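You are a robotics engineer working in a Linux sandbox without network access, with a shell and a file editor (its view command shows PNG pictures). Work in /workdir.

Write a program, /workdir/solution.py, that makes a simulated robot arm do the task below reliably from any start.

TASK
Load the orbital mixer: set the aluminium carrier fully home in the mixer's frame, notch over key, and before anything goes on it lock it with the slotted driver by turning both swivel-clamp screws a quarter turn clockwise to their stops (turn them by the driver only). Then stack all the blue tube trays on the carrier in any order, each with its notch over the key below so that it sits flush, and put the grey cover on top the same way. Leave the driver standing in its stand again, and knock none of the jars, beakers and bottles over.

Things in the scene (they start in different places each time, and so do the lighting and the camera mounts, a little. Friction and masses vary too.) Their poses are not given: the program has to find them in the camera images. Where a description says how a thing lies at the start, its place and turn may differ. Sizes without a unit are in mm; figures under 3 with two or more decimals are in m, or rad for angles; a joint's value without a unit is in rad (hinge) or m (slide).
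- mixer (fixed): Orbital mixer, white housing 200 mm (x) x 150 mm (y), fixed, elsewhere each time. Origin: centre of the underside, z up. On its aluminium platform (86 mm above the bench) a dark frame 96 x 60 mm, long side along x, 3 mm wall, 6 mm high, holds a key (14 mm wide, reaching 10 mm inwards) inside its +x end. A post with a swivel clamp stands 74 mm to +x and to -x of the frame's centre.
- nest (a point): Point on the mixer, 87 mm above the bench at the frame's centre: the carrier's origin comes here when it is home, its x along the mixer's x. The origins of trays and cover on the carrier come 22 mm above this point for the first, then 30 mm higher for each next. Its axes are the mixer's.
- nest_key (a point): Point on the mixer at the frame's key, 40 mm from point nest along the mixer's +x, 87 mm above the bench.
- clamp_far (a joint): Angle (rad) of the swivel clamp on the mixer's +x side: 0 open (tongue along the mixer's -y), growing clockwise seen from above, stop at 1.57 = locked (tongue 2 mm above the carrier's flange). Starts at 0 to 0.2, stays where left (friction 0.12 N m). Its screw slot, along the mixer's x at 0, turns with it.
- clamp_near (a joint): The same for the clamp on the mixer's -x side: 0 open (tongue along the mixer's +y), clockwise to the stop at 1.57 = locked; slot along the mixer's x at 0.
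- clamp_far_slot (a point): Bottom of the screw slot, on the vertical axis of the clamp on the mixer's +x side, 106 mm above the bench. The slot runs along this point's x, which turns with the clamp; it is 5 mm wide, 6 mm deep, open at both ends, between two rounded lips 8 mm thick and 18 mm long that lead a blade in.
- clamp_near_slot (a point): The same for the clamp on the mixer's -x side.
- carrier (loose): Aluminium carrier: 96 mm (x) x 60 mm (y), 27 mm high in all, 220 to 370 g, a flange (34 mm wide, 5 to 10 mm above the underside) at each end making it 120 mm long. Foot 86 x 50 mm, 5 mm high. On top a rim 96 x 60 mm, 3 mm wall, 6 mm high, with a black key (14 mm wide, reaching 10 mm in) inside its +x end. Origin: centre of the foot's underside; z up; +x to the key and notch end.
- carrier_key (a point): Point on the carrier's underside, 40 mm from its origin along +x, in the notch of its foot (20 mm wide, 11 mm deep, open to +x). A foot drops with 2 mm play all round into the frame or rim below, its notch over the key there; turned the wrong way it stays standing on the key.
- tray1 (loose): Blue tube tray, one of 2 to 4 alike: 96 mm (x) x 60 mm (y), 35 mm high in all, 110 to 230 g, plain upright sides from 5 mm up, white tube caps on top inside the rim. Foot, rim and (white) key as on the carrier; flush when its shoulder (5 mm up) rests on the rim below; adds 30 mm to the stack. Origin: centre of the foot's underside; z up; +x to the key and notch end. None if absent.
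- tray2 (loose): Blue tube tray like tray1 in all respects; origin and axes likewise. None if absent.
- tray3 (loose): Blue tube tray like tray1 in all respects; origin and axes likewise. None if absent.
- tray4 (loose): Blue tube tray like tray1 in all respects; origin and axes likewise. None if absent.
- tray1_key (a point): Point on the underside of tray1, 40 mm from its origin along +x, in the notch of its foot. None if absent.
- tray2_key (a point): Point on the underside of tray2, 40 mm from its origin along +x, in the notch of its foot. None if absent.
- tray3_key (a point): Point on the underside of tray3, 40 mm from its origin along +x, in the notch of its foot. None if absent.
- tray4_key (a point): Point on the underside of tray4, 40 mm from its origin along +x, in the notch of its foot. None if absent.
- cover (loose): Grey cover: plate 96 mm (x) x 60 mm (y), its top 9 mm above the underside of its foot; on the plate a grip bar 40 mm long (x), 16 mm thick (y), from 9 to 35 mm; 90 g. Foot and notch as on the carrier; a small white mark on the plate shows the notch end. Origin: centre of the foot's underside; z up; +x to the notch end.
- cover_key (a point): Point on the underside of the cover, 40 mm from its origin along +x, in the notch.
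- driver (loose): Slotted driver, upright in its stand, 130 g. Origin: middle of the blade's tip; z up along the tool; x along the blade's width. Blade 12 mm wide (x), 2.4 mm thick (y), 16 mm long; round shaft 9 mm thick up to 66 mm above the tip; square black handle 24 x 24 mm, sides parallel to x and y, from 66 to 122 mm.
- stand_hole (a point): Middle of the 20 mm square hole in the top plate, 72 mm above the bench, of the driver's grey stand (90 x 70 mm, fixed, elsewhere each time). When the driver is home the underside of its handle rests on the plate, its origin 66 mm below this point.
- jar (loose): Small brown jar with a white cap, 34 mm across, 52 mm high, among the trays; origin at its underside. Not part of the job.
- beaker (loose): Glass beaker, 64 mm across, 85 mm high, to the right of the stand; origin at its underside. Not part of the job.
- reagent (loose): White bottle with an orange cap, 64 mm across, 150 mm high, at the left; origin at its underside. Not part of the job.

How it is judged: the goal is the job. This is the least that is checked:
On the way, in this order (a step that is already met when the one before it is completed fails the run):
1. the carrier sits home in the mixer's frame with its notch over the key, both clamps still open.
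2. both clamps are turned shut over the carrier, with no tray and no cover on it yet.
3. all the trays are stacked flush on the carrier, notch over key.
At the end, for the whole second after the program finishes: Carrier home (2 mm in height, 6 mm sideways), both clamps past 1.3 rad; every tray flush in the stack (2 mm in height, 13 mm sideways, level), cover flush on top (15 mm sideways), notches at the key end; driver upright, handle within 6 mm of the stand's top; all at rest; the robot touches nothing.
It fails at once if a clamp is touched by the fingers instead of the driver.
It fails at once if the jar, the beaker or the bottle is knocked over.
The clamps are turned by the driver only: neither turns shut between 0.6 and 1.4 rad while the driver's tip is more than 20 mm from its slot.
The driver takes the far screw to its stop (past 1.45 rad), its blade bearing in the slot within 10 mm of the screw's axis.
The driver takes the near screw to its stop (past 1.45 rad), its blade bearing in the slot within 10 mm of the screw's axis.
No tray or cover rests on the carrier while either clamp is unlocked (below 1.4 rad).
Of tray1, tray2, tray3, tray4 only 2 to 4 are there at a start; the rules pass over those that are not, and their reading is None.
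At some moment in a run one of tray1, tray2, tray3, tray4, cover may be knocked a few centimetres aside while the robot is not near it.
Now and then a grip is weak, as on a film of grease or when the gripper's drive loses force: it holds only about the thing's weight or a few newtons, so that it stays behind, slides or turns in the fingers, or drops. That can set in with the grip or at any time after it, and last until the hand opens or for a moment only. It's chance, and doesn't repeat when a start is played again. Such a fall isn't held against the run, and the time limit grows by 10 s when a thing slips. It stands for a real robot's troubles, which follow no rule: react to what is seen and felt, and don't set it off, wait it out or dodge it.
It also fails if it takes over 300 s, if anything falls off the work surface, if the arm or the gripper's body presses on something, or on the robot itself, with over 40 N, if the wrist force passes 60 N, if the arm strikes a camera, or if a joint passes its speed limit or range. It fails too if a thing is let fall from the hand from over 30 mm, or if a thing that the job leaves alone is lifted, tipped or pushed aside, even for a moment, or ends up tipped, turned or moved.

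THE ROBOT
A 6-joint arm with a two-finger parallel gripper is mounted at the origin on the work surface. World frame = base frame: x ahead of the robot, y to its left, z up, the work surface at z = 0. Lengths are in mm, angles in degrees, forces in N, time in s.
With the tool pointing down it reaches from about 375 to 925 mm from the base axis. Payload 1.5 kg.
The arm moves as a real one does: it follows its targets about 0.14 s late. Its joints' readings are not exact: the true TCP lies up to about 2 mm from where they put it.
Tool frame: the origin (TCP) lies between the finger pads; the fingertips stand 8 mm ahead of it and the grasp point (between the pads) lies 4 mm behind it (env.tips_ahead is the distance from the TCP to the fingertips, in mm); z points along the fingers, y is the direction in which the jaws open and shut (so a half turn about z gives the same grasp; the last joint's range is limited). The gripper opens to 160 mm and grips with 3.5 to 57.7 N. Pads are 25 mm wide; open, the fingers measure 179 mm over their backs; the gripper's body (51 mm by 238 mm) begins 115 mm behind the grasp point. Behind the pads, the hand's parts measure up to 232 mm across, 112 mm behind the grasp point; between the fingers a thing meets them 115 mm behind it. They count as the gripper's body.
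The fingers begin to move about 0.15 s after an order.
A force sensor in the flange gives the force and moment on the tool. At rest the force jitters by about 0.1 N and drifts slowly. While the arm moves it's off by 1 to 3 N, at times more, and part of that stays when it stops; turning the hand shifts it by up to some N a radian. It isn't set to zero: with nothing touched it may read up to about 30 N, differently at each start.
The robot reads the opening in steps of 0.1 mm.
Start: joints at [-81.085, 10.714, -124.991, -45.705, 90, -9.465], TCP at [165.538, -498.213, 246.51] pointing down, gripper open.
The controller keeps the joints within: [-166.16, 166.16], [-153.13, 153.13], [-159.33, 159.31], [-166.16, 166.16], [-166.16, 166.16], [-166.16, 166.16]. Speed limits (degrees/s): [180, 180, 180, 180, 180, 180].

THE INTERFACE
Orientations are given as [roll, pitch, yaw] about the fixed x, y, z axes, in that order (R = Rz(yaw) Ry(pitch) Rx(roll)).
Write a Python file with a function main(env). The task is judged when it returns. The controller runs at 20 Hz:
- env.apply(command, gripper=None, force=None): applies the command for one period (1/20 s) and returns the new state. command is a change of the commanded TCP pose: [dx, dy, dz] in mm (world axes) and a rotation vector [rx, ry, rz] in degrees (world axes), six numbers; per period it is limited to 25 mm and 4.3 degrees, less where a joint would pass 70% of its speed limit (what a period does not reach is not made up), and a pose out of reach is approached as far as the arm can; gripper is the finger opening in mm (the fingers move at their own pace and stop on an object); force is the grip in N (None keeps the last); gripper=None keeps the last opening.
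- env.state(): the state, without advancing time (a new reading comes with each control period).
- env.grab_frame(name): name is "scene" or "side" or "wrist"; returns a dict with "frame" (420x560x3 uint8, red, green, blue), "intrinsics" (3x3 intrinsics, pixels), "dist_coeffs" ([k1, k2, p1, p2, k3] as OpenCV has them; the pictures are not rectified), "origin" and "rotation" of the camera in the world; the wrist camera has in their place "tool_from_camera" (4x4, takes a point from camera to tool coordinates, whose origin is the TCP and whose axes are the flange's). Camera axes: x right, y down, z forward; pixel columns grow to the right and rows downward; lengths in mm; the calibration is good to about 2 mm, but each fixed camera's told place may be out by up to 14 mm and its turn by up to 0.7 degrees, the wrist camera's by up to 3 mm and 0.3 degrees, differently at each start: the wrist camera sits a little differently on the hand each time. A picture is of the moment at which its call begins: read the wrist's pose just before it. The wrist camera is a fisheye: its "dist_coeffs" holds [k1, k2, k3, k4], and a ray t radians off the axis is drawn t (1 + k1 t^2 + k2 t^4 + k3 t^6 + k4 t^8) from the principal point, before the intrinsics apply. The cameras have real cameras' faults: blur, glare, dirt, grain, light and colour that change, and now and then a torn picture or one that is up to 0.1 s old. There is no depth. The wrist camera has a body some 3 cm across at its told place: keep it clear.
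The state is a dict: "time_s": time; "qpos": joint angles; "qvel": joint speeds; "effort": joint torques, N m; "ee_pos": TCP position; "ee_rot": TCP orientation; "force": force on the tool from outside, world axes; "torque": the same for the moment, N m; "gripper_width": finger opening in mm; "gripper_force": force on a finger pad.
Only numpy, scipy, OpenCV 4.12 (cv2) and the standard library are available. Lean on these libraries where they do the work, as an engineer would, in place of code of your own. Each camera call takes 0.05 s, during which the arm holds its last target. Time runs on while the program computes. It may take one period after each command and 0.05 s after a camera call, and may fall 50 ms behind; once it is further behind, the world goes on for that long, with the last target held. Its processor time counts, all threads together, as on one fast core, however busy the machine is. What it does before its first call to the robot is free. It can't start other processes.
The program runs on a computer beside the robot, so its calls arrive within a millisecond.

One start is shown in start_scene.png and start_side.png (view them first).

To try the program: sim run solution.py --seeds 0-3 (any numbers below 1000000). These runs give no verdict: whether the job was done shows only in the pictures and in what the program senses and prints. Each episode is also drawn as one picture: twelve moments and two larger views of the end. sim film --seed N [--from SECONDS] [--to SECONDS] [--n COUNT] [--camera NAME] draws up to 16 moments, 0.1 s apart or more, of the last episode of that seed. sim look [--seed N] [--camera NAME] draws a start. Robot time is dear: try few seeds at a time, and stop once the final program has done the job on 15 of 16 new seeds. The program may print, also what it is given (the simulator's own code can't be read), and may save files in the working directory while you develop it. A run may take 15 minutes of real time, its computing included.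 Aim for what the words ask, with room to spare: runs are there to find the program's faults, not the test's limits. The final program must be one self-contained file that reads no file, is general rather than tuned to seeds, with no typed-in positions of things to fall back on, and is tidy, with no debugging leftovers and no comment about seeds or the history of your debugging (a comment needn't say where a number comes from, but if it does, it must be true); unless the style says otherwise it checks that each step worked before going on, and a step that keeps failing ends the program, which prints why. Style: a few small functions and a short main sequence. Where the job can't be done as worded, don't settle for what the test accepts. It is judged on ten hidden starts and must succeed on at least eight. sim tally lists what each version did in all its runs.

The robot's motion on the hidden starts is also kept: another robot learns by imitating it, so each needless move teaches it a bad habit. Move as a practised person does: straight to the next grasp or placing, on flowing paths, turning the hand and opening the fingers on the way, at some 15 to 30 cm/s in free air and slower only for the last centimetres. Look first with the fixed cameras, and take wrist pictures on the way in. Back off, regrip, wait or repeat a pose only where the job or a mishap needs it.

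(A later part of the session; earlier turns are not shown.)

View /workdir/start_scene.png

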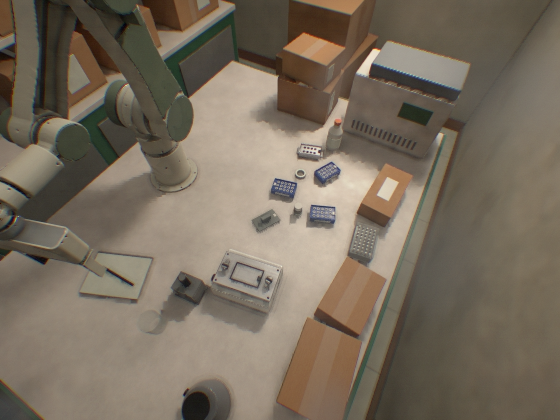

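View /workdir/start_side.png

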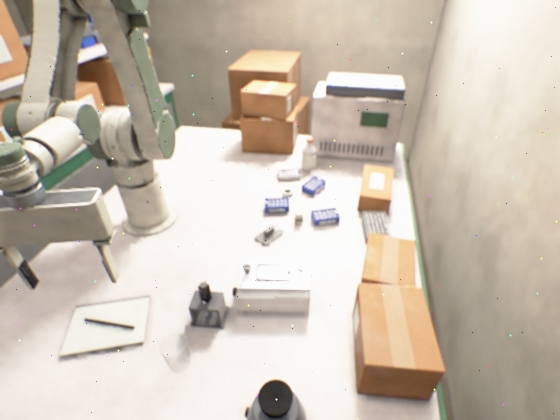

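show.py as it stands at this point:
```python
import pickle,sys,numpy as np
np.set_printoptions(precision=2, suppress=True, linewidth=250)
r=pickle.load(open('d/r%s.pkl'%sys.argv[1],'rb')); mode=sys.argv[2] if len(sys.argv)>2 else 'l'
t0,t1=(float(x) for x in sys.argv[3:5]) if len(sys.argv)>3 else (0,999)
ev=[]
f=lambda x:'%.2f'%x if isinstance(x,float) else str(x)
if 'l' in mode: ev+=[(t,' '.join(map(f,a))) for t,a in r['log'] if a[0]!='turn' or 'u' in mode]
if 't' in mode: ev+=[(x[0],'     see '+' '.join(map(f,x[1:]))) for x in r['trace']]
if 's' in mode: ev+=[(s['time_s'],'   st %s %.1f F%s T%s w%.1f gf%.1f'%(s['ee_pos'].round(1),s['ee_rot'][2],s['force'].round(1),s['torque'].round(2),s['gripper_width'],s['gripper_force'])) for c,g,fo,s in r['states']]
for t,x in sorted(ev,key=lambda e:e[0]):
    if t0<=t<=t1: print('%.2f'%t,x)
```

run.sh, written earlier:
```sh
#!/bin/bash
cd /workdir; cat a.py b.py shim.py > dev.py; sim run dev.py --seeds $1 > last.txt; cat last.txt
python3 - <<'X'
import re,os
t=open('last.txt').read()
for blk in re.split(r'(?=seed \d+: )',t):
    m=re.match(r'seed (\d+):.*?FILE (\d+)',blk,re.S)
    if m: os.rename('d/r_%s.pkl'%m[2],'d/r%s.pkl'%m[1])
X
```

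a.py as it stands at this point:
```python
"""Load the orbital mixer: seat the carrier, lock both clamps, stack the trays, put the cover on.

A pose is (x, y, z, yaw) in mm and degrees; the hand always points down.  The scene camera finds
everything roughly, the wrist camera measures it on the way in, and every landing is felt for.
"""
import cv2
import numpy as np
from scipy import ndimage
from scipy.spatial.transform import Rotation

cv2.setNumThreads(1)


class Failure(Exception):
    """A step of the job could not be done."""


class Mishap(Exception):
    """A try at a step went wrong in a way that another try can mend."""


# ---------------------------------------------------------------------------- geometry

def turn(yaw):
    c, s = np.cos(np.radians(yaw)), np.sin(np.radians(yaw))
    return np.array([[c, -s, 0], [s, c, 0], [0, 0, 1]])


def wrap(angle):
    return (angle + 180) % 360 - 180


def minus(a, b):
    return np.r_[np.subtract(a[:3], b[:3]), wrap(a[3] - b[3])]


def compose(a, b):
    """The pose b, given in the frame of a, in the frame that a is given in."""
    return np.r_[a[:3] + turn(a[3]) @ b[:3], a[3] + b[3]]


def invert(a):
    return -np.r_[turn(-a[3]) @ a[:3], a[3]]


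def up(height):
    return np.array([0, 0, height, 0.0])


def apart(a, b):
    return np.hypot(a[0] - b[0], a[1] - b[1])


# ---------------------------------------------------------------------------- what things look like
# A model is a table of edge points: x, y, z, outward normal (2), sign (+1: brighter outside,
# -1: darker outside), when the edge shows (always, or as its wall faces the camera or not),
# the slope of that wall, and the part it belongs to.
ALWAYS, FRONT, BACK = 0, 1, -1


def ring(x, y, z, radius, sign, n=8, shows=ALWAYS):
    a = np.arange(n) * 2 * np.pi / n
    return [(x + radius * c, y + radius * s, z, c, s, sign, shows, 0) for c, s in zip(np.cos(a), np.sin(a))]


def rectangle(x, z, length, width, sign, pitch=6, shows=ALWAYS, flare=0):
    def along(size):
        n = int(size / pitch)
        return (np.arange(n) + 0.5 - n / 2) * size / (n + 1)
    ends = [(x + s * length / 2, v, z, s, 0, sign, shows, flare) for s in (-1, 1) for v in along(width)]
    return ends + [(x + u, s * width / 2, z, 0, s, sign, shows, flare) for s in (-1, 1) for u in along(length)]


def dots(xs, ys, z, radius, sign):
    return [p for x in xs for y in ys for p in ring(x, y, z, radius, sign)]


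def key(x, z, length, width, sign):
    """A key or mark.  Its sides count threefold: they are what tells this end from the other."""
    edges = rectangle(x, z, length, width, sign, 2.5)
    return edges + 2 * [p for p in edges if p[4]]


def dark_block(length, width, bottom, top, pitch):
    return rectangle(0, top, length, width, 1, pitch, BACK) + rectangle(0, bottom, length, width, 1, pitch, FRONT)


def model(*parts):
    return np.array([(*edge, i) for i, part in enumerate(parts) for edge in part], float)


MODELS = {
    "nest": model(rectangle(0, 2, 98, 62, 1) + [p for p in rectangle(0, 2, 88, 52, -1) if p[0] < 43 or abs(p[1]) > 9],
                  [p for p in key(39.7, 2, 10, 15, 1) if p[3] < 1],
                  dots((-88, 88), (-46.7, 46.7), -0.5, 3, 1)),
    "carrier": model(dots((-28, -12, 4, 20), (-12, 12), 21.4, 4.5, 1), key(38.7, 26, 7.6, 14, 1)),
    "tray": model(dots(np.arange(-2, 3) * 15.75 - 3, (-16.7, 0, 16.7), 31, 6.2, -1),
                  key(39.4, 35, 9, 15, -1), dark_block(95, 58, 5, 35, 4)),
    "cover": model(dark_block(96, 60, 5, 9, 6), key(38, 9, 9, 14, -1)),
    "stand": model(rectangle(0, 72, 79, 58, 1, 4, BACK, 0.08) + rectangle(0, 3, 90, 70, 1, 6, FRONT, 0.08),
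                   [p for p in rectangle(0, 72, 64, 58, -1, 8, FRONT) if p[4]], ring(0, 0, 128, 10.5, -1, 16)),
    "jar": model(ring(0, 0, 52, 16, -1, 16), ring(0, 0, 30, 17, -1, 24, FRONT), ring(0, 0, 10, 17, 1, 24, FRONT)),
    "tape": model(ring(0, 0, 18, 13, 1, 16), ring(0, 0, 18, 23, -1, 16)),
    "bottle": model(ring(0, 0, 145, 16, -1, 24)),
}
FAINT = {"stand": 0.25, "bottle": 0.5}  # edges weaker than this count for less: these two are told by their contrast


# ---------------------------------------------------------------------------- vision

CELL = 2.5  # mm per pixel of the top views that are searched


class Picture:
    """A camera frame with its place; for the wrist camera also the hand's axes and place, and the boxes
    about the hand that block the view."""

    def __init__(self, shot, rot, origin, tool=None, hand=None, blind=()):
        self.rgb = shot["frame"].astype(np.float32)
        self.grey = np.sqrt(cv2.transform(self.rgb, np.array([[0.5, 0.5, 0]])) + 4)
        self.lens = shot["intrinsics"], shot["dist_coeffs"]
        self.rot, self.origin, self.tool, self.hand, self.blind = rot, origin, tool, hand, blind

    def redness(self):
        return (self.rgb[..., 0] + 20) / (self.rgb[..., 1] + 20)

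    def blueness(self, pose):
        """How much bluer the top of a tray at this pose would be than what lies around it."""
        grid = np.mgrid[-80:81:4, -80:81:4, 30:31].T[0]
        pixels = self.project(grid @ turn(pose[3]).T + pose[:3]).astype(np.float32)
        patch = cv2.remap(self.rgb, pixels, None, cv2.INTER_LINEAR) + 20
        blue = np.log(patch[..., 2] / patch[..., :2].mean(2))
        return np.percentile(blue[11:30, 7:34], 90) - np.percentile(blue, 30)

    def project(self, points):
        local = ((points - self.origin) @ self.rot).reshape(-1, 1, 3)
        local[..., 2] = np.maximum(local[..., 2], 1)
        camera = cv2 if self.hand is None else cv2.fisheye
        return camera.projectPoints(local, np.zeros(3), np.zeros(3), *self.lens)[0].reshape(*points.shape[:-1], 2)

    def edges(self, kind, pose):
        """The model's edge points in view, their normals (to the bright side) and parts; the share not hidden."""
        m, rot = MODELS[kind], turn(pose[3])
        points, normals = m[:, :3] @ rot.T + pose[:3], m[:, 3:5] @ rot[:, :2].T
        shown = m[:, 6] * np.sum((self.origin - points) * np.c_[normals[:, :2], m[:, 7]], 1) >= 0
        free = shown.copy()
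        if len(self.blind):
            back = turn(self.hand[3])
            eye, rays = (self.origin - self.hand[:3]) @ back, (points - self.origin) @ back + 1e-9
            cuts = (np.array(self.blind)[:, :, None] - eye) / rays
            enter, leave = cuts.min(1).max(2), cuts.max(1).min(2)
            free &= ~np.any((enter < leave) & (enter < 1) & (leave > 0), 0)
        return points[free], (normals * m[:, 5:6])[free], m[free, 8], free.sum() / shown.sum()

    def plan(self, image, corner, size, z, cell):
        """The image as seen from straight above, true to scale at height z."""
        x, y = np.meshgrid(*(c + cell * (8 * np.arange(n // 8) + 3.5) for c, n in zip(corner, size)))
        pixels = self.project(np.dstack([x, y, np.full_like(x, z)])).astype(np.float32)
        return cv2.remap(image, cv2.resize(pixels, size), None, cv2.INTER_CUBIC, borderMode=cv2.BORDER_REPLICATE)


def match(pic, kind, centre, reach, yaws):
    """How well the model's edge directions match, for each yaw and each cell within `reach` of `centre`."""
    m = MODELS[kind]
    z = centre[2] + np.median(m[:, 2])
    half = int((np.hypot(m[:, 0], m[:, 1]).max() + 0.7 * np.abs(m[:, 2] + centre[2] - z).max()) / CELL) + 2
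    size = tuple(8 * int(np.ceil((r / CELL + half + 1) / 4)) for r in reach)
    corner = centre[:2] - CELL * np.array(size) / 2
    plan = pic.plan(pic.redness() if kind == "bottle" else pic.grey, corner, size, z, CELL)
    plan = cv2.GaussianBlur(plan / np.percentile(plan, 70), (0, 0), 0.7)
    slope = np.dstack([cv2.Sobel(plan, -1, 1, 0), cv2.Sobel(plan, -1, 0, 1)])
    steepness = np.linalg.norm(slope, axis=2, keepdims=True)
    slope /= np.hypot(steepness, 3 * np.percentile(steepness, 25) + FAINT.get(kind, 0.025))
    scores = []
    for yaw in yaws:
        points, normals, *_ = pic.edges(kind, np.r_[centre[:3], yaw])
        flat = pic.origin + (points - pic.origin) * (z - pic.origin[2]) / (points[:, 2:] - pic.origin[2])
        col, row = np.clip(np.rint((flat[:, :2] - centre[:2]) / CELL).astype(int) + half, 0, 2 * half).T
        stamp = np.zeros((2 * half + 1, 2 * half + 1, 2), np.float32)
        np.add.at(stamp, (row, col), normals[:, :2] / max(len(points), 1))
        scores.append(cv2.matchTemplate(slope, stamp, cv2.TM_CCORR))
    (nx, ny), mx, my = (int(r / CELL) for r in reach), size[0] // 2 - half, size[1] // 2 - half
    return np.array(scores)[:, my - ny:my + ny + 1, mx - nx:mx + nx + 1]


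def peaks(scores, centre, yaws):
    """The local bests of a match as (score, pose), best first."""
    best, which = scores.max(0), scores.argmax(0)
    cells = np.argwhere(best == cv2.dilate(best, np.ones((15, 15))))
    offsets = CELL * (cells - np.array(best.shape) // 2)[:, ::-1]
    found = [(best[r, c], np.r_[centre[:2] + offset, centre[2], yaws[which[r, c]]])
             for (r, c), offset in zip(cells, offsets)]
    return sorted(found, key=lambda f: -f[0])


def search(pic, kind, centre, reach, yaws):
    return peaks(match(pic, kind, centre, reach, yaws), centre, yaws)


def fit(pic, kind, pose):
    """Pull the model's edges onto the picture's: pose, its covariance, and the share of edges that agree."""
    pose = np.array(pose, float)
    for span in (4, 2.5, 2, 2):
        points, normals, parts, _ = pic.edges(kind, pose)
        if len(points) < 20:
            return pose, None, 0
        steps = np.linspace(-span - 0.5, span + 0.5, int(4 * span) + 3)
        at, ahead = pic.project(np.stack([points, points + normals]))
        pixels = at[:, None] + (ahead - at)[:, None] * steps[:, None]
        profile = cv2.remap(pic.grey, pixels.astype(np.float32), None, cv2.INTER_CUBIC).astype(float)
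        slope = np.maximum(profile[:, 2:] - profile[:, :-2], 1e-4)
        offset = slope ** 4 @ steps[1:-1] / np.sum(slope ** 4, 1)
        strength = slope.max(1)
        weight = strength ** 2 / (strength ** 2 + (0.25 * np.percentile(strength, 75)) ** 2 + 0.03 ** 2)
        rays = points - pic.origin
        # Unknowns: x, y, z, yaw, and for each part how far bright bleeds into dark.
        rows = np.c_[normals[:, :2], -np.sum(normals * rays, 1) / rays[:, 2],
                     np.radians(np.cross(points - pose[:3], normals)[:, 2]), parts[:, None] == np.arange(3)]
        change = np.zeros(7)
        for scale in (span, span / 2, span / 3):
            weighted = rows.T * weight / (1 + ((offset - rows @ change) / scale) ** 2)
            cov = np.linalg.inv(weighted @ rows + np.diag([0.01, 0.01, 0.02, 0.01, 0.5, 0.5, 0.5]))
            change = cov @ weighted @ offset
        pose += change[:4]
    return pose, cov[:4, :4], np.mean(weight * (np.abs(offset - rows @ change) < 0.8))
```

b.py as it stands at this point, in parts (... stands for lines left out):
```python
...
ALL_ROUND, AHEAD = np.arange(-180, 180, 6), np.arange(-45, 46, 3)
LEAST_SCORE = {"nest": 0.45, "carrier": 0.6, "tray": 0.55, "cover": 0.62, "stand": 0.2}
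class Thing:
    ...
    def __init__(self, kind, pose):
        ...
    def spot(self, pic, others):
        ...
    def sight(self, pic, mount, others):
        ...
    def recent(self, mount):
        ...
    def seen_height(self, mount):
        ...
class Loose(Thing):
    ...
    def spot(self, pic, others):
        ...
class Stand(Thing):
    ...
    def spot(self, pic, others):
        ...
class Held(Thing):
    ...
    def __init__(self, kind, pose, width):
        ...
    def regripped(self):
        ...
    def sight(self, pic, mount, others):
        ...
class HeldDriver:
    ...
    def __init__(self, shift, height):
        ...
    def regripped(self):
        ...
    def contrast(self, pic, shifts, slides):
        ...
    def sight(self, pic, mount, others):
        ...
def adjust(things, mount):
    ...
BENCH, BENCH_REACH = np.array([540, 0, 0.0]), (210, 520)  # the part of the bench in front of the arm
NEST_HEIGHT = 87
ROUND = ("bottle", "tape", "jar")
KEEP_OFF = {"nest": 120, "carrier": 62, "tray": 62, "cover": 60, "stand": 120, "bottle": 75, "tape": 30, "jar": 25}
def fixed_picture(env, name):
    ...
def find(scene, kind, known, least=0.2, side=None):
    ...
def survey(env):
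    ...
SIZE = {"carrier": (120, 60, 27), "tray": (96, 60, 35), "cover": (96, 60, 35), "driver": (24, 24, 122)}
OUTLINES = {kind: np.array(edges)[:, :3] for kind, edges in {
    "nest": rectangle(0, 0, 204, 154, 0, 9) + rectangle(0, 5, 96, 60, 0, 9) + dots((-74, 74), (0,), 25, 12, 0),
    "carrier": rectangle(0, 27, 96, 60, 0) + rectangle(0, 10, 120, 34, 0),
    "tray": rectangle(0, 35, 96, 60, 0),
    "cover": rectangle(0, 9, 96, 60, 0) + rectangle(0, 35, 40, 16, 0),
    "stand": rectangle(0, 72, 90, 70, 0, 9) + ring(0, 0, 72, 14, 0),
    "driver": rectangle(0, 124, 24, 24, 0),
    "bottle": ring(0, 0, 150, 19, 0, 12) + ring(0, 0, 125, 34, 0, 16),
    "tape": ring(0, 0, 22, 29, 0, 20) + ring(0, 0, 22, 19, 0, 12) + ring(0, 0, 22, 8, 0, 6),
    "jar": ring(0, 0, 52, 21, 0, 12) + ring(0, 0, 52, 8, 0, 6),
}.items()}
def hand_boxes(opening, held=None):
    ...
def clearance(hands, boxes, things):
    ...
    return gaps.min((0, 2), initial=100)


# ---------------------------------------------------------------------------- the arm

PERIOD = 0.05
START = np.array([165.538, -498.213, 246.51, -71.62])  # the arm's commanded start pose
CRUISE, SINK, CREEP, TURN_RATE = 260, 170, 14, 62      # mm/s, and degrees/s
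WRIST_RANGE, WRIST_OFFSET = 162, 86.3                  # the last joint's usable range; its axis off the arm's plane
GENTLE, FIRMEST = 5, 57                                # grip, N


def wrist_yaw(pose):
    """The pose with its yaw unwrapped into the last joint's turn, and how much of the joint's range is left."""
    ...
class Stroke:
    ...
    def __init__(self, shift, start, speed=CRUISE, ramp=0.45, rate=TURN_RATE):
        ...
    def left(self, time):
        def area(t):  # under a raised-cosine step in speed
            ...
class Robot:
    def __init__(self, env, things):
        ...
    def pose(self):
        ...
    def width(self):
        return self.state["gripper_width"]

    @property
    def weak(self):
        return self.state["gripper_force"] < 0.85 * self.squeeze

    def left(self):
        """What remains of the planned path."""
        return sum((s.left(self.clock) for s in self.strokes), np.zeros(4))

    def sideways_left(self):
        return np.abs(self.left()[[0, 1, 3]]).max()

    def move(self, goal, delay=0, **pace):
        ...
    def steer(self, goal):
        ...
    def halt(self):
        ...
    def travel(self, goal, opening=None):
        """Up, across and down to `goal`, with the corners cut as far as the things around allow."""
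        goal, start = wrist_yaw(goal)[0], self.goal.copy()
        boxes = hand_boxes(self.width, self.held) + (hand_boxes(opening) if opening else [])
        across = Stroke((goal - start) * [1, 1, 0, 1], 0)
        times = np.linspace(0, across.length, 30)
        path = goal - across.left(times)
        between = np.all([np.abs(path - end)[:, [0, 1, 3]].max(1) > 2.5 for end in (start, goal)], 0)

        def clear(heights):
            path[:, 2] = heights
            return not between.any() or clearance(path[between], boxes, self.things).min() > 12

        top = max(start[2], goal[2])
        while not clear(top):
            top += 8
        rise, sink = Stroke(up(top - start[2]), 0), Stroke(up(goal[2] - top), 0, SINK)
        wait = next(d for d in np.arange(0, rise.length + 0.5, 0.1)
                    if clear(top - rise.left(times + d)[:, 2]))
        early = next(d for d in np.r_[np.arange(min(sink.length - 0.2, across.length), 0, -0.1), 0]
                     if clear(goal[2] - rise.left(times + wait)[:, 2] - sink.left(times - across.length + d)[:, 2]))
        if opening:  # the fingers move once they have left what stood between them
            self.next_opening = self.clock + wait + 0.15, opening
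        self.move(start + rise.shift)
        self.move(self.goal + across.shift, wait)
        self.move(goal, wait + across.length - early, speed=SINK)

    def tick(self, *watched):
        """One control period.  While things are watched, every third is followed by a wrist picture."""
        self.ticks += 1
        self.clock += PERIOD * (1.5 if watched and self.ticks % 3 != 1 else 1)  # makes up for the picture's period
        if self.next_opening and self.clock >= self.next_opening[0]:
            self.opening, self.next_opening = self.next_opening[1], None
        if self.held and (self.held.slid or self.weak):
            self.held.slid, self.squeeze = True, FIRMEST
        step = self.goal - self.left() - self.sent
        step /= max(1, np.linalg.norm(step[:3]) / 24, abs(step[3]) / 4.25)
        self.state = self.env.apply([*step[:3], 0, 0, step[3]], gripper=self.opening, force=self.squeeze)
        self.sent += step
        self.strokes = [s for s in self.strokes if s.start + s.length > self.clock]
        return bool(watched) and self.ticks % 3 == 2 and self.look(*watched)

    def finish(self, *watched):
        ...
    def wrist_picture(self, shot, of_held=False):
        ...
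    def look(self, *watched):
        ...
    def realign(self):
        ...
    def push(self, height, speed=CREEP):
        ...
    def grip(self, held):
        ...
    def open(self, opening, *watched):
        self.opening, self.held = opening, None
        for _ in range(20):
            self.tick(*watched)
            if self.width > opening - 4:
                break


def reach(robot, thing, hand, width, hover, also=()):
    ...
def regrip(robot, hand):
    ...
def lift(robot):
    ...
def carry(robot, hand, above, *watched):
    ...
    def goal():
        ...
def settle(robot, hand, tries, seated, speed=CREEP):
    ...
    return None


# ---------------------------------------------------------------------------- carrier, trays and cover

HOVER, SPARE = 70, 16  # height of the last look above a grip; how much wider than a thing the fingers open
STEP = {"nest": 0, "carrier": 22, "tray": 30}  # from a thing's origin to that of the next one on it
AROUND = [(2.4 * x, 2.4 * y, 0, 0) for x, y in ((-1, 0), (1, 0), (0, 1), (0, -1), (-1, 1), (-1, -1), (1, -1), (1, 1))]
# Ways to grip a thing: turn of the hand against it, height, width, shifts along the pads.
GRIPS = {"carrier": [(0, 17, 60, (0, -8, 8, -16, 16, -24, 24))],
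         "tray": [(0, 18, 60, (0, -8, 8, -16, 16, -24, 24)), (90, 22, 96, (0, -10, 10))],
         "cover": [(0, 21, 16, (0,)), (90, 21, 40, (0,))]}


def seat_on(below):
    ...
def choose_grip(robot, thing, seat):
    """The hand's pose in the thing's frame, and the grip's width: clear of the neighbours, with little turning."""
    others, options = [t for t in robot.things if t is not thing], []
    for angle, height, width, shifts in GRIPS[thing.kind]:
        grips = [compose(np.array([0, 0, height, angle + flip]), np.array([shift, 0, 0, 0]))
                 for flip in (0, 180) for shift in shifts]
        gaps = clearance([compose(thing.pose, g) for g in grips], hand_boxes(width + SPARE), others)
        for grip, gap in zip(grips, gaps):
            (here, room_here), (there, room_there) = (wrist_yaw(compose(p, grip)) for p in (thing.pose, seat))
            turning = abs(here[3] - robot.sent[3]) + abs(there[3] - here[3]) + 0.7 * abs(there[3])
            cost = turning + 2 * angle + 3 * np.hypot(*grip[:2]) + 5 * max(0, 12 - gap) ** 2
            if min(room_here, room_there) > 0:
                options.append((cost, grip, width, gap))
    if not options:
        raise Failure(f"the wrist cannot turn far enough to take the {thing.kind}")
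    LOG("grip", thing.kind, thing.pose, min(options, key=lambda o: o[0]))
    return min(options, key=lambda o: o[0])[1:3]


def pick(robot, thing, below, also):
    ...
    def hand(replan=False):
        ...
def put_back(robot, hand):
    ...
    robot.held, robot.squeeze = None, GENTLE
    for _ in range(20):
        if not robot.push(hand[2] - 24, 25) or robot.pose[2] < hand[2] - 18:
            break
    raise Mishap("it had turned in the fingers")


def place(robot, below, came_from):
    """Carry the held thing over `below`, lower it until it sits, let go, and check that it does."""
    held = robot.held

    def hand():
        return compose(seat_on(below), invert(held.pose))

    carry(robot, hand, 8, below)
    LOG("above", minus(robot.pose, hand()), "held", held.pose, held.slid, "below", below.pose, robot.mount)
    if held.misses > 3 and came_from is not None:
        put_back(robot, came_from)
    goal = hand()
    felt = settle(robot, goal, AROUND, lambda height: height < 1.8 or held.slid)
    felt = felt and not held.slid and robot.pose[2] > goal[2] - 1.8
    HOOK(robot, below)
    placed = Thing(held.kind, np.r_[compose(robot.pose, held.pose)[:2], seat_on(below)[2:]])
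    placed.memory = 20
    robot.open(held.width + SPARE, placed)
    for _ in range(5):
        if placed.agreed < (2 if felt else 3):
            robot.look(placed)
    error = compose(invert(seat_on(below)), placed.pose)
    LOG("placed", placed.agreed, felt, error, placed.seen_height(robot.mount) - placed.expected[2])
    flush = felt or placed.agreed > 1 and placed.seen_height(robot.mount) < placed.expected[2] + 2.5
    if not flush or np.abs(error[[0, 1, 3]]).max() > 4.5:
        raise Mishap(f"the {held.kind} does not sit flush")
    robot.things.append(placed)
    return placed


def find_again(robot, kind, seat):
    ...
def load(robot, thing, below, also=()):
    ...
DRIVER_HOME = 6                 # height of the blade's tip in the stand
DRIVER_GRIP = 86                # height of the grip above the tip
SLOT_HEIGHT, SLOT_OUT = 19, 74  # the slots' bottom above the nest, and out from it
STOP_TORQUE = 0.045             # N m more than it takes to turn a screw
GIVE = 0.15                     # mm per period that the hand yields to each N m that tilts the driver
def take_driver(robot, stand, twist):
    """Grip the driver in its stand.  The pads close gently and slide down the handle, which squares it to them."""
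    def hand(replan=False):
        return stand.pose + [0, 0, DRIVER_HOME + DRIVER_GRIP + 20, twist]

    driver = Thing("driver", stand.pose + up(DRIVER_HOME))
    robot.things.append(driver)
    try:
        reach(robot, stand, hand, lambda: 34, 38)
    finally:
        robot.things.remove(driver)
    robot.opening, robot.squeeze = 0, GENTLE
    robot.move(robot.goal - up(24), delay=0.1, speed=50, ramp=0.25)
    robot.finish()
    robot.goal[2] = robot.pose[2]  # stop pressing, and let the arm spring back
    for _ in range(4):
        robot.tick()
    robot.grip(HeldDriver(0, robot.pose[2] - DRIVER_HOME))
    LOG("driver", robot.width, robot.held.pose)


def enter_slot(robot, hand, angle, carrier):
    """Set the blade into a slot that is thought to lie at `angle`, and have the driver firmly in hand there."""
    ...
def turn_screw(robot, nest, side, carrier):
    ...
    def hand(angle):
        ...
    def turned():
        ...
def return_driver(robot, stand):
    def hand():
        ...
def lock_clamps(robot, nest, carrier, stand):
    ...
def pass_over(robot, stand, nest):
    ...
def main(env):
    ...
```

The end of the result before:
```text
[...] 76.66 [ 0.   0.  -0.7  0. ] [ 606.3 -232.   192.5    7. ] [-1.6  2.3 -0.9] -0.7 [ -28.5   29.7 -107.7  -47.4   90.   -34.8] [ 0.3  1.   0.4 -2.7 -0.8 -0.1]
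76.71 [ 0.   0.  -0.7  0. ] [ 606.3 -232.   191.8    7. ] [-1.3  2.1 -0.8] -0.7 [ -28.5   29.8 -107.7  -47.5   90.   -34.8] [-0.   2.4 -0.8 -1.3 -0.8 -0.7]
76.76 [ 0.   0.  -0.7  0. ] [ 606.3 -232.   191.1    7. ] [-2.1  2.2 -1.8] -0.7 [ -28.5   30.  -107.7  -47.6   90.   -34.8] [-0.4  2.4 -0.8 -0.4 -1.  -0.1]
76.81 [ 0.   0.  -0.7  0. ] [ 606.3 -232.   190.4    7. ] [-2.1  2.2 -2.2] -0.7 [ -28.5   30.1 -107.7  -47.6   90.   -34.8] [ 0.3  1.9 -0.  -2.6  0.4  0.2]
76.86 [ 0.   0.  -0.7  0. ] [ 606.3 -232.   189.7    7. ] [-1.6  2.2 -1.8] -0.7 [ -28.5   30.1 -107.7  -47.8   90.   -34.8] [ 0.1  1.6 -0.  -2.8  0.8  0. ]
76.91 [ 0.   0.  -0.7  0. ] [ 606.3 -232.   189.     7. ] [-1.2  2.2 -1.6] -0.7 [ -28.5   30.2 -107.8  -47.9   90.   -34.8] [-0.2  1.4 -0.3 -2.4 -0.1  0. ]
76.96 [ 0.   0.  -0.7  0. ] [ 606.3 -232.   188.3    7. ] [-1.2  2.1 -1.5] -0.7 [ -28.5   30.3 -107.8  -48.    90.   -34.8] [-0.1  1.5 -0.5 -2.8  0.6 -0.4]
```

```bash
cd /workdir && python3 - <<'X'
s=open('a.py').read()
s=s.replace("dots((-28, -12, 4, 20), (-12, 12), 21.4, 4.5, 1), key(38.7,","dots((-27, -11, 5, 21), (-12, 12), 21.4, 4.5, 1), key(39.7,")
open('a.py','w').write(s)
s=open('b.py').read()
def rep(a,b,n=1):
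    global s
    assert s.count(a)==n,(a,s.count(a))
    s=s.replace(a,b)
def between(a,b,new):
    global s
    i=s.index(a); j=s.index(b,i); s=s[:i]+new+s[j:]
rep('''        self.clock += PERIOD * (1.5 if watched and self.ticks % 3 != 1 else 1)  # makes up for the picture's period
''','''        period = PERIOD * (1.5 if watched and self.ticks % 3 != 1 else 1)  # makes up for the picture's period
        ahead = self.left() - self.left(period)
        longest = min(24, apart(self.sent, (0, 0)) / 26)  # near the base the joints have to turn faster
        self.clock += period / max(1, np.linalg.norm(ahead[:3]) / longest, abs(ahead[3]) / 4.2)
''')
rep('''    def left(self):
        """What remains of the planned path."""
        return sum((s.left(self.clock) for''','''    def left(self, later=0):
        """What remains of the planned path."""
        return sum((s.left(self.clock + later) for''')
rep('''        step /= max(1, np.linalg.norm(step[:3]) / 24, abs(step[3]) / 4.25)
''','''        step /= max(1, np.linalg.norm(step[:3]) / 25, abs(step[3]) / 4.3)
''')
rep("Stroke(up(top - start[2]), 0), Stroke","Stroke(up(top - start[2]), 0, RISE), Stroke")
rep("self.move(start + rise.shift)","self.move(start + rise.shift, speed=RISE)")
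rep("CRUISE, SINK, CREEP, TURN_RATE = 260, 170, 14, 62      # mm/s, and degrees/s","CRUISE, RISE, SINK, CREEP = 260, 200, 170, 14          # mm/s\nTURN_RATE = 62                                         # degrees/s")
rep('''            cost = turning + 2 * angle + 3 * np.hypot(*grip[:2]) + 5 * max(0, 12 - gap) ** 2
''','''            cramped = max(0, 12 - gap) ** 2 + max(0, 382 - apart(here, (0, 0))) ** 2
            cost = turning + 2 * angle + 3 * np.hypot(*grip[:2]) + 5 * cramped
''')
rep('''            if self.width > opening - 4:''','''            if abs(self.width - opening) < 4:''')
between("    for _ in range(5):\n        if placed.agreed","    robot.things.append(placed)",'''    for _ in range(4):
        if placed.agreed < 2:
            robot.look(placed)
    error = compose(invert(seat_on(below)), placed.pose)
    LOG("placed", placed.agreed, felt, error)
    if np.abs(error[[0, 1, 3]]).max() > 4.5 or not (felt or feels_flush(robot, placed)):
        raise Mishap(f"the {held.kind} does not sit flush")
''')
rep('''def place(robot, below''','''def feels_flush(robot, thing):
    """Touch the top edges of a thing just set down; returns whether they are as low as they should be."""
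    top = thing.expected[2] + EDGE_HEIGHT[thing.kind] + robot.env.tips_ahead
    robot.move(np.r_[robot.goal[:2], top + 10, robot.goal[3]], speed=120)
    robot.finish()
    robot.open(52 if abs(np.sin(np.radians(robot.goal[3] - thing.pose[3]))) < 0.7 else 88)
    touched = robot.push(top - 3)
    LOG("felt top", touched, robot.pose[2] - top)
    return touched and robot.pose[2] < top + 1.8


def place(robot, below''')
rep('''AROUND = [''','''EDGE_HEIGHT = {"carrier": 27, "tray": 35, "cover": 9}
AROUND = [''')
open('b.py','w').write(s)
X
cat > sm.sh <<'X'
for s in "$@"; do echo == $s; python3 show.py $s l 1 999| grep -v '^[0-9.]* \(grip\|wall\|at grip\|above\|over slot\)'| cut -c1-${W:-150}; done
X
./run.sh 28-35 2>&1 | grep -v 'drawn\|printed\|END';  bash sm.sh {28..35}
```

```text
seed 28: ran (83.64 s, 2.44 s of it while the program computed)
  peaks (forces smoothed over 0.04 s; joint_speed as a share of its limit): {'wrist_N': 10.79, 'joint_speed': 0.48}
    done: carrier locked, 4 trays and the cover stacked
seed 29: ran (60.94 s, 2.19 s of it while the program computed)
  peaks (forces smoothed over 0.04 s; joint_speed as a share of its limit): {'wrist_N': 9.98, 'joint_speed': 0.41}
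    done: carrier locked, 2 trays and the cover stacked
seed 30: ran (25.58 s, 2.03 s of it while the program computed)
  peaks (forces smoothed over 0.04 s; joint_speed as a share of its limit): {'wrist_N': 16.26, 'joint_speed': 0.33}
    stopped: the blade does not go into the slot
seed 31: ran (65.2 s, 2.15 s of it while the program computed)
  peaks (forces smoothed over 0.04 s; joint_speed as a share of its limit): {'wrist_N': 12.73, 'joint_speed': 0.47}
    done: carrier locked, 2 trays and the cover stacked
seed 32: ran (82.51 s, 2.16 s of it while the program computed)
  peaks (forces smoothed over 0.04 s; joint_speed as a share of its limit): {'wrist_N': 11.51, 'joint_speed': 0.43}
    done: carrier locked, 4 trays and the cover stacked
seed 33: ran (80.88 s, 2.18 s of it while the program computed)
  peaks (forces smoothed over 0.04 s; joint_speed as a share of its limit): {'wrist_N': 11.62, 'joint_speed': 0.44}
    done: carrier locked, 4 trays and the cover stacked
seed 34: ran (82.71 s, 2.46 s of it while the program computed)
  peaks (forces smoothed over 0.04 s; joint_speed as a share of its limit): {'wrist_N': 19.14, 'joint_speed': 0.51}
    clamp: no clean stop after 130 degrees
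    tray: the tray slipped from the fingers
    done: carrier locked, 3 trays and the cover stacked
seed 35: ran (60.77 s, 2.12 s of it while the program computed)
  peaks (forces smoothed over 0.04 s; joint_speed as a share of its limit): {'wrist_N': 11.43, 'joint_speed': 0.43}
    done: carrier locked, 2 trays and the cover stacked
8 run
== 28
12.33 landed None True [ 0.62 -0.22 -0.04  0.02]
12.68 placed 2 True [ 1.61 -0.3   0.07 -0.32]
16.13 driver 23.79 [  0.     0.   -85.15   0.  ]
19.88 landed None True [ 0.81 -0.47 -0.4   0.  ]
22.18 stop True 118.99 1.17 [ 0.32 -0.06  0.18] [0.1  0.09 0.08 0.1  0.1  0.09 0.1  0.11 0.1  0.11 0.11 0.17 0.18] 23.79
26.58 landed None True [ 0.91 -0.65 -0.45  0.  ]
28.93 stop True 120.12 1.03 [ 0.53 -0.12  0.18] [0.1  0.08 0.08 0.09 0.1  0.1  0.1  0.09 0.1  0.11 0.12 0.14 0.14 0.18] 23.79
33.53 landed None False [ 0.   -0.   -3.99  0.  ]
34.98 driver home [ 0.51 -0.74 -0.05  0.01]
41.88 landed None True [ 0.78 -0.28  0.09  0.03]
42.23 placed 2 True [ 1.31 -0.3  -0.06  0.08]
49.79 landed None True [ 0.54 -0.15  2.08 -0.06]
50.09 placed 2 False [ 0.92 -0.39 -0.01 -0.02]
52.24 felt top True -0.98
61.44 landed None True [ 0.63 -0.23 -0.58  0.01]
61.74 placed 2 True [ 1.26 -0.3  -0.11  0.23]
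71.34 landed None True [ 0.19 -0.22 -0.33 -0.01]
71.64 placed 2 True [ 0.89 -0.35 -0.13  0.24]
81.19 landed None True [ 0.95 -0.43 -0.12  0.01]
81.49 placed 2 True [ 1.85  0.2   0.06 -0.76]
== 29
12.33 landed None True [ 0.98 -0.52  0.34  0.02]
12.63 placed 2 True [ 1.4  -0.92  0.04  0.28]
15.78 driver 23.79 [  0.     0.   -85.22   0.  ]
19.13 landed None True [ 0.83 -0.56 -0.33  0.  ]
21.43 stop True 118.98 1.22 [0.08 0.04 0.07] [-0.02 -0.   -0.01 -0.02 -0.01 -0.01 -0.02 -0.01 -0.02 -0.01  0.01  0.04  0.07] 23.79
25.88 landed None True [ 0.94 -0.72 -0.39  0.01]
28.23 stop True 120.11 1.18 [ 0.29 -0.21  0.06] [-0.02 -0.01 -0.02 -0.02 -0.01 -0.02 -0.02 -0.02 -0.02 -0.02  0.03  0.02  0.04  0.06] 23.79
32.48 landed None False [-0.02  0.01 -3.97  0.  ]
33.88 driver home [ 0.11 -0.13 -0.03  0.  ]
41.08 landed None True [ 0.89 -0.45  0.31  0.02]
41.43 placed 2 True [ 0.91 -0.75  0.04 -0.23]
50.69 landed None True [ 0.45 -0.28 -0.08  0.  ]
51.04 placed 2 True [ 1.24 -0.58 -0.14 -0.21]
58.54 landed None True [ 1.02 -0.92 -0.6  -0.  ]
58.84 placed 2 True [-0.52 -1.21  0.03 -0.25]
== 30
12.38 landed None True [ 1.37 -0.54  0.18  0.01]
12.68 placed 2 True [ 1.17 -0.83  0.01 -0.72]
16.08 driver 23.79 [  0.     0.   -85.59   0.  ]
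19.43 landed None True [ 0.78 -0.47  3.23 -0.  ]
21.03 landed (0, 0, 0, -30) True [  1.52  -1.3    6.24 -30.01]
22.63 landed (0, 0, 0, -60) True [  1.83   0.46   8.89 -59.93]
24.28 landed (0, 0, 0, -84) True [  1.3   -0.64   9.   -84.  ]
== 31
12.45 landed None True [ 1.41 -0.54  0.09  0.03]
12.75 placed 2 True [ 1.63 -0.76 -0.03  0.09]
16.45 driver 23.79 [  0.     0.   -85.69   0.  ]
21.40 landed None True [ 0.84 -0.42 -0.33  0.  ]
23.95 stop True 123.96 3.43 [-0.06  0.36  0.13] [0.07 0.07 0.06 0.05 0.05 0.05 0.04 0.04 0.05 0.05 0.06 0.08 0.1  0.12 0.09 0.1  0.11 0.13] 23.79
28.45 landed None True [ 1.22 -0.84 -0.05  0.  ]
30.85 stop True 121.03 1.62 [0.22 0.33 0.14] [0.07 0.06 0.07 0.06 0.05 0.05 0.05 0.04 0.05 0.04 0.06 0.09 0.09 0.11 0.14] 23.79
34.95 landed None False [-0.26 -0.16 -4.01 -0.03]
36.40 driver home [ 0.66 -0.97  0.26  0.01]
45.55 landed None True [ 0.76 -0.6  -0.38 -0.01]
45.85 placed 2 True [ 1.57 -0.9   0.1  -0.18]
55.20 landed None True [ 0.71 -0.38 -0.45  0.01]
55.55 placed 2 True [ 1.24 -0.66 -0.15 -0.02]
62.85 landed None True [ 0.2  -0.04  0.23  0.  ]
63.15 placed 2 True [ 1.01 -0.33  0.04 -0.12]
== 32
12.76 landed None True [ 0.16 -0.01  0.17 -0.  ]
13.11 placed 2 True [ 0.89 -0.23  0.05  0.07]
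16.46 driver 23.79 [  0.    0.  -85.1   0. ]
19.96 landed None True [ 0.86 -0.48 -0.31  0.  ]
22.31 stop True 119.98 3.05 [-0.03  0.41  0.19] [0.13 0.13 0.14 0.12 0.13 0.13 0.14 0.12 0.13 0.13 0.17 0.18 0.16 0.19] 23.79
26.76 landed None True [ 0.99 -0.65 -0.36  0.  ]
29.11 stop True 120.04 0.69 [0.11 0.03 0.2 ] [0.14 0.14 0.13 0.13 0.13 0.13 0.14 0.12 0.12 0.13 0.14 0.17 0.18 0.2 ] 23.79
33.46 landed None False [-0.07 -0.07 -3.96 -0.01]
34.96 driver home [ 1.01 -1.26 -0.05 -0.01]
41.86 landed None True [ 1.31 -0.68 -0.04 -0.03]
42.21 placed 2 True [ 1.66 -0.74  0.06  0.1 ]
50.51 landed None True [ 0.64 -0.21  0.1   0.01]
50.81 placed 2 True [ 1.52 -0.38 -0.1   0.05]
59.36 landed None True [ 0.99 -0.38 -0.25  0.02]
59.66 placed 2 True [ 1.46 -0.53  0.04  0.07]
68.11 landed None True [ 0.87 -0.41 -0.19  0.01]
68.41 placed 2 True [ 1.36 -0.63 -0.13 -0.04]
78.36 landed None False [ 0.16 -0.16 -3.74 -0.  ]
78.66 placed 2 False [ 1.    0.37  0.09 -0.83]
80.51 felt top True -1.07
== 33
12.68 landed None True [ 0.14 -0.01  0.17  0.01]
12.97 placed 2 True [ 0.98 -0.36  0.04 -0.1 ]
16.38 driver 23.79 [  0.     0.   -85.54   0.  ]
20.12 landed None True [ 0.93 -0.55 -0.08  0.  ]
22.57 stop True 121.97 3.14 [0.06 0.38 0.21] [0.13 0.13 0.13 0.13 0.12 0.12 0.11 0.12 0.12 0.12 0.17 0.18 0.14 0.16 0.18 0.21] 23.79
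27.02 landed None True [ 1.07 -0.75 -0.14  0.  ]
29.32 stop True 119.06 0.65 [ 0.14 -0.    0.19] [0.12 0.13 0.13 0.13 0.12 0.12 0.13 0.11 0.12 0.13 0.15 0.17 0.19] 23.79
33.62 landed None False [ 0.12  0.1  -3.95  0.02]
35.02 driver home [ 0.27 -0.34  0.25 -0.  ]
44.23 landed None True [ 0.86 -0.69 -0.92  0.02]
44.52 placed 2 True [ 1.73 -0.8  -0.02 -0.07]
51.67 landed None True [ 1.21 -0.52  0.09  0.02]
51.98 placed 2 True [ 1.42 -0.66 -0.01  0.06]
61.17 landed None True [ 0.59 -0.37 -0.47  0.  ]
61.52 placed 2 True [ 0.81 -0.41 -0.09  0.3 ]
71.62 landed None True [ 0.99 -0.46 -0.04  0.01]
71.92 placed 2 True [ 1.36 -0.62  0.08  0.07]
78.47 landed None True [ 0.84 -0.43 -0.1   0.  ]
78.78 placed 2 True [ 1.76 -0.85 -0.02  0.09]
== 34
13.05 landed None True [ 0.38 -0.11 -0.27 -0.16]
13.35 placed 2 False [ 1.33 -0.64  0.04 -0.35]
15.40 felt top True -0.86
18.65 driver 23.79 [  0.     0.   -85.19   0.  ]
22.20 landed None True [ 0.77 -0.55 -0.33 -0.  ]
24.60 stop True 120.94 4.69 [-0.14  0.52 -0.01] [-0.05 -0.05 -0.06 -0.07 -0.07 -0.08 -0.08 -0.08 -0.09 -0.09 -0.07 -0.05 -0.03 -0.02 -0.01] 23.79
29.05 landed None True [ 0.96 -0.55 -0.38  0.  ]
31.95 stop False 129.58 10.92 [ 0.25  0.61 -0.24] [-0.11 -0.12 -0.13 -0.14 -0.15 -0.16 -0.16 -0.19 -0.18 -0.2  -0.21 -0.21 -0.22 -0.22 -0.21 -0.22 -0.
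34.75 landed None True [ 0.97 -0.57  5.3   0.01]
37.25 landed (0, 0, 0, np.float64(54.0)) True [ 1.   -0.59 -0.43 54.01]
39.25 stop True 121.50 3.12 [0.07 0.39 0.15] [0.07 0.08 0.07 0.06 0.07 0.05 0.04 0.05 0.05 0.08 0.08 0.08 0.1  0.12 0.15] 23.79
43.55 landed None False [-0.12 -0.1  -4.   -0.02]
44.95 driver home [ 0.14 -0.17  0.02  0.01]
54.25 landed None True [ 0.48 -0.15 -0.89  0.01]
54.55 placed 2 True [ 1.15 -0.72  0.06  0.15]
61.25 landed None True [ 0.23 -0.02  0.26  0.02]
61.60 placed 2 True [ 0.64 -0.57  0.03  0.13]
65.90 MISHAP the tray slipped from the fingers
67.30 find_again [(np.float32(0.8449578), array([474.14,  87.59,   0.  ,  36.  ])), (np.float32(0.59999263), array([481.64,  90.09,  30.  ,  36.  ])),
72.51 landed None True [0.06 0.02 0.11 0.  ]
72.86 placed 2 True [ 0.5  -0.45 -0.02 -0.02]
80.36 landed None True [ 0.99 -0.45 -0.03 -0.01]
80.66 placed 2 True [ 2.11 -0.38  0.05 -0.34]
== 35
12.67 landed None True [ 1.2  -0.76  0.09  0.01]
13.02 placed 2 True [ 1.25 -1.39 -0.05  0.08]
16.37 driver 23.79 [  0.     0.   -85.29   0.  ]
20.07 landed None True [ 0.78 -0.46 -0.38  0.  ]
22.37 stop True 118.98 0.38 [0.01 0.15 0.12] [0.07 0.07 0.07 0.07 0.06 0.06 0.08 0.06 0.07 0.08 0.12 0.09 0.12] 23.79
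26.82 landed None True [ 0.85 -0.62 -0.42  0.01]
29.07 stop True 118.07 0.43 [-0.15 -0.18  0.13] [0.07 0.07 0.07 0.06 0.07 0.08 0.06 0.07 0.07 0.08 0.11 0.13] 23.79
33.17 landed None False [-0.08 -0.1  -3.98 -0.01]
34.62 driver home [ 0.44 -0.8  -0.04 -0.  ]
42.92 landed None True [ 0.23 -0.04  0.29  0.04]
43.22 placed 2 True [ 0.92 -0.89  0.12  0.27]
51.37 landed None True [ 0.11 -0.02  0.15  0.01]
51.67 placed 2 True [ 0.75 -0.9   0.04  0.27]
58.42 landed None True [ 0.98 -0.53 -0.06  0.01]
58.72 placed 2 True [ 1.99 -1.01  0.03  0.11]
```

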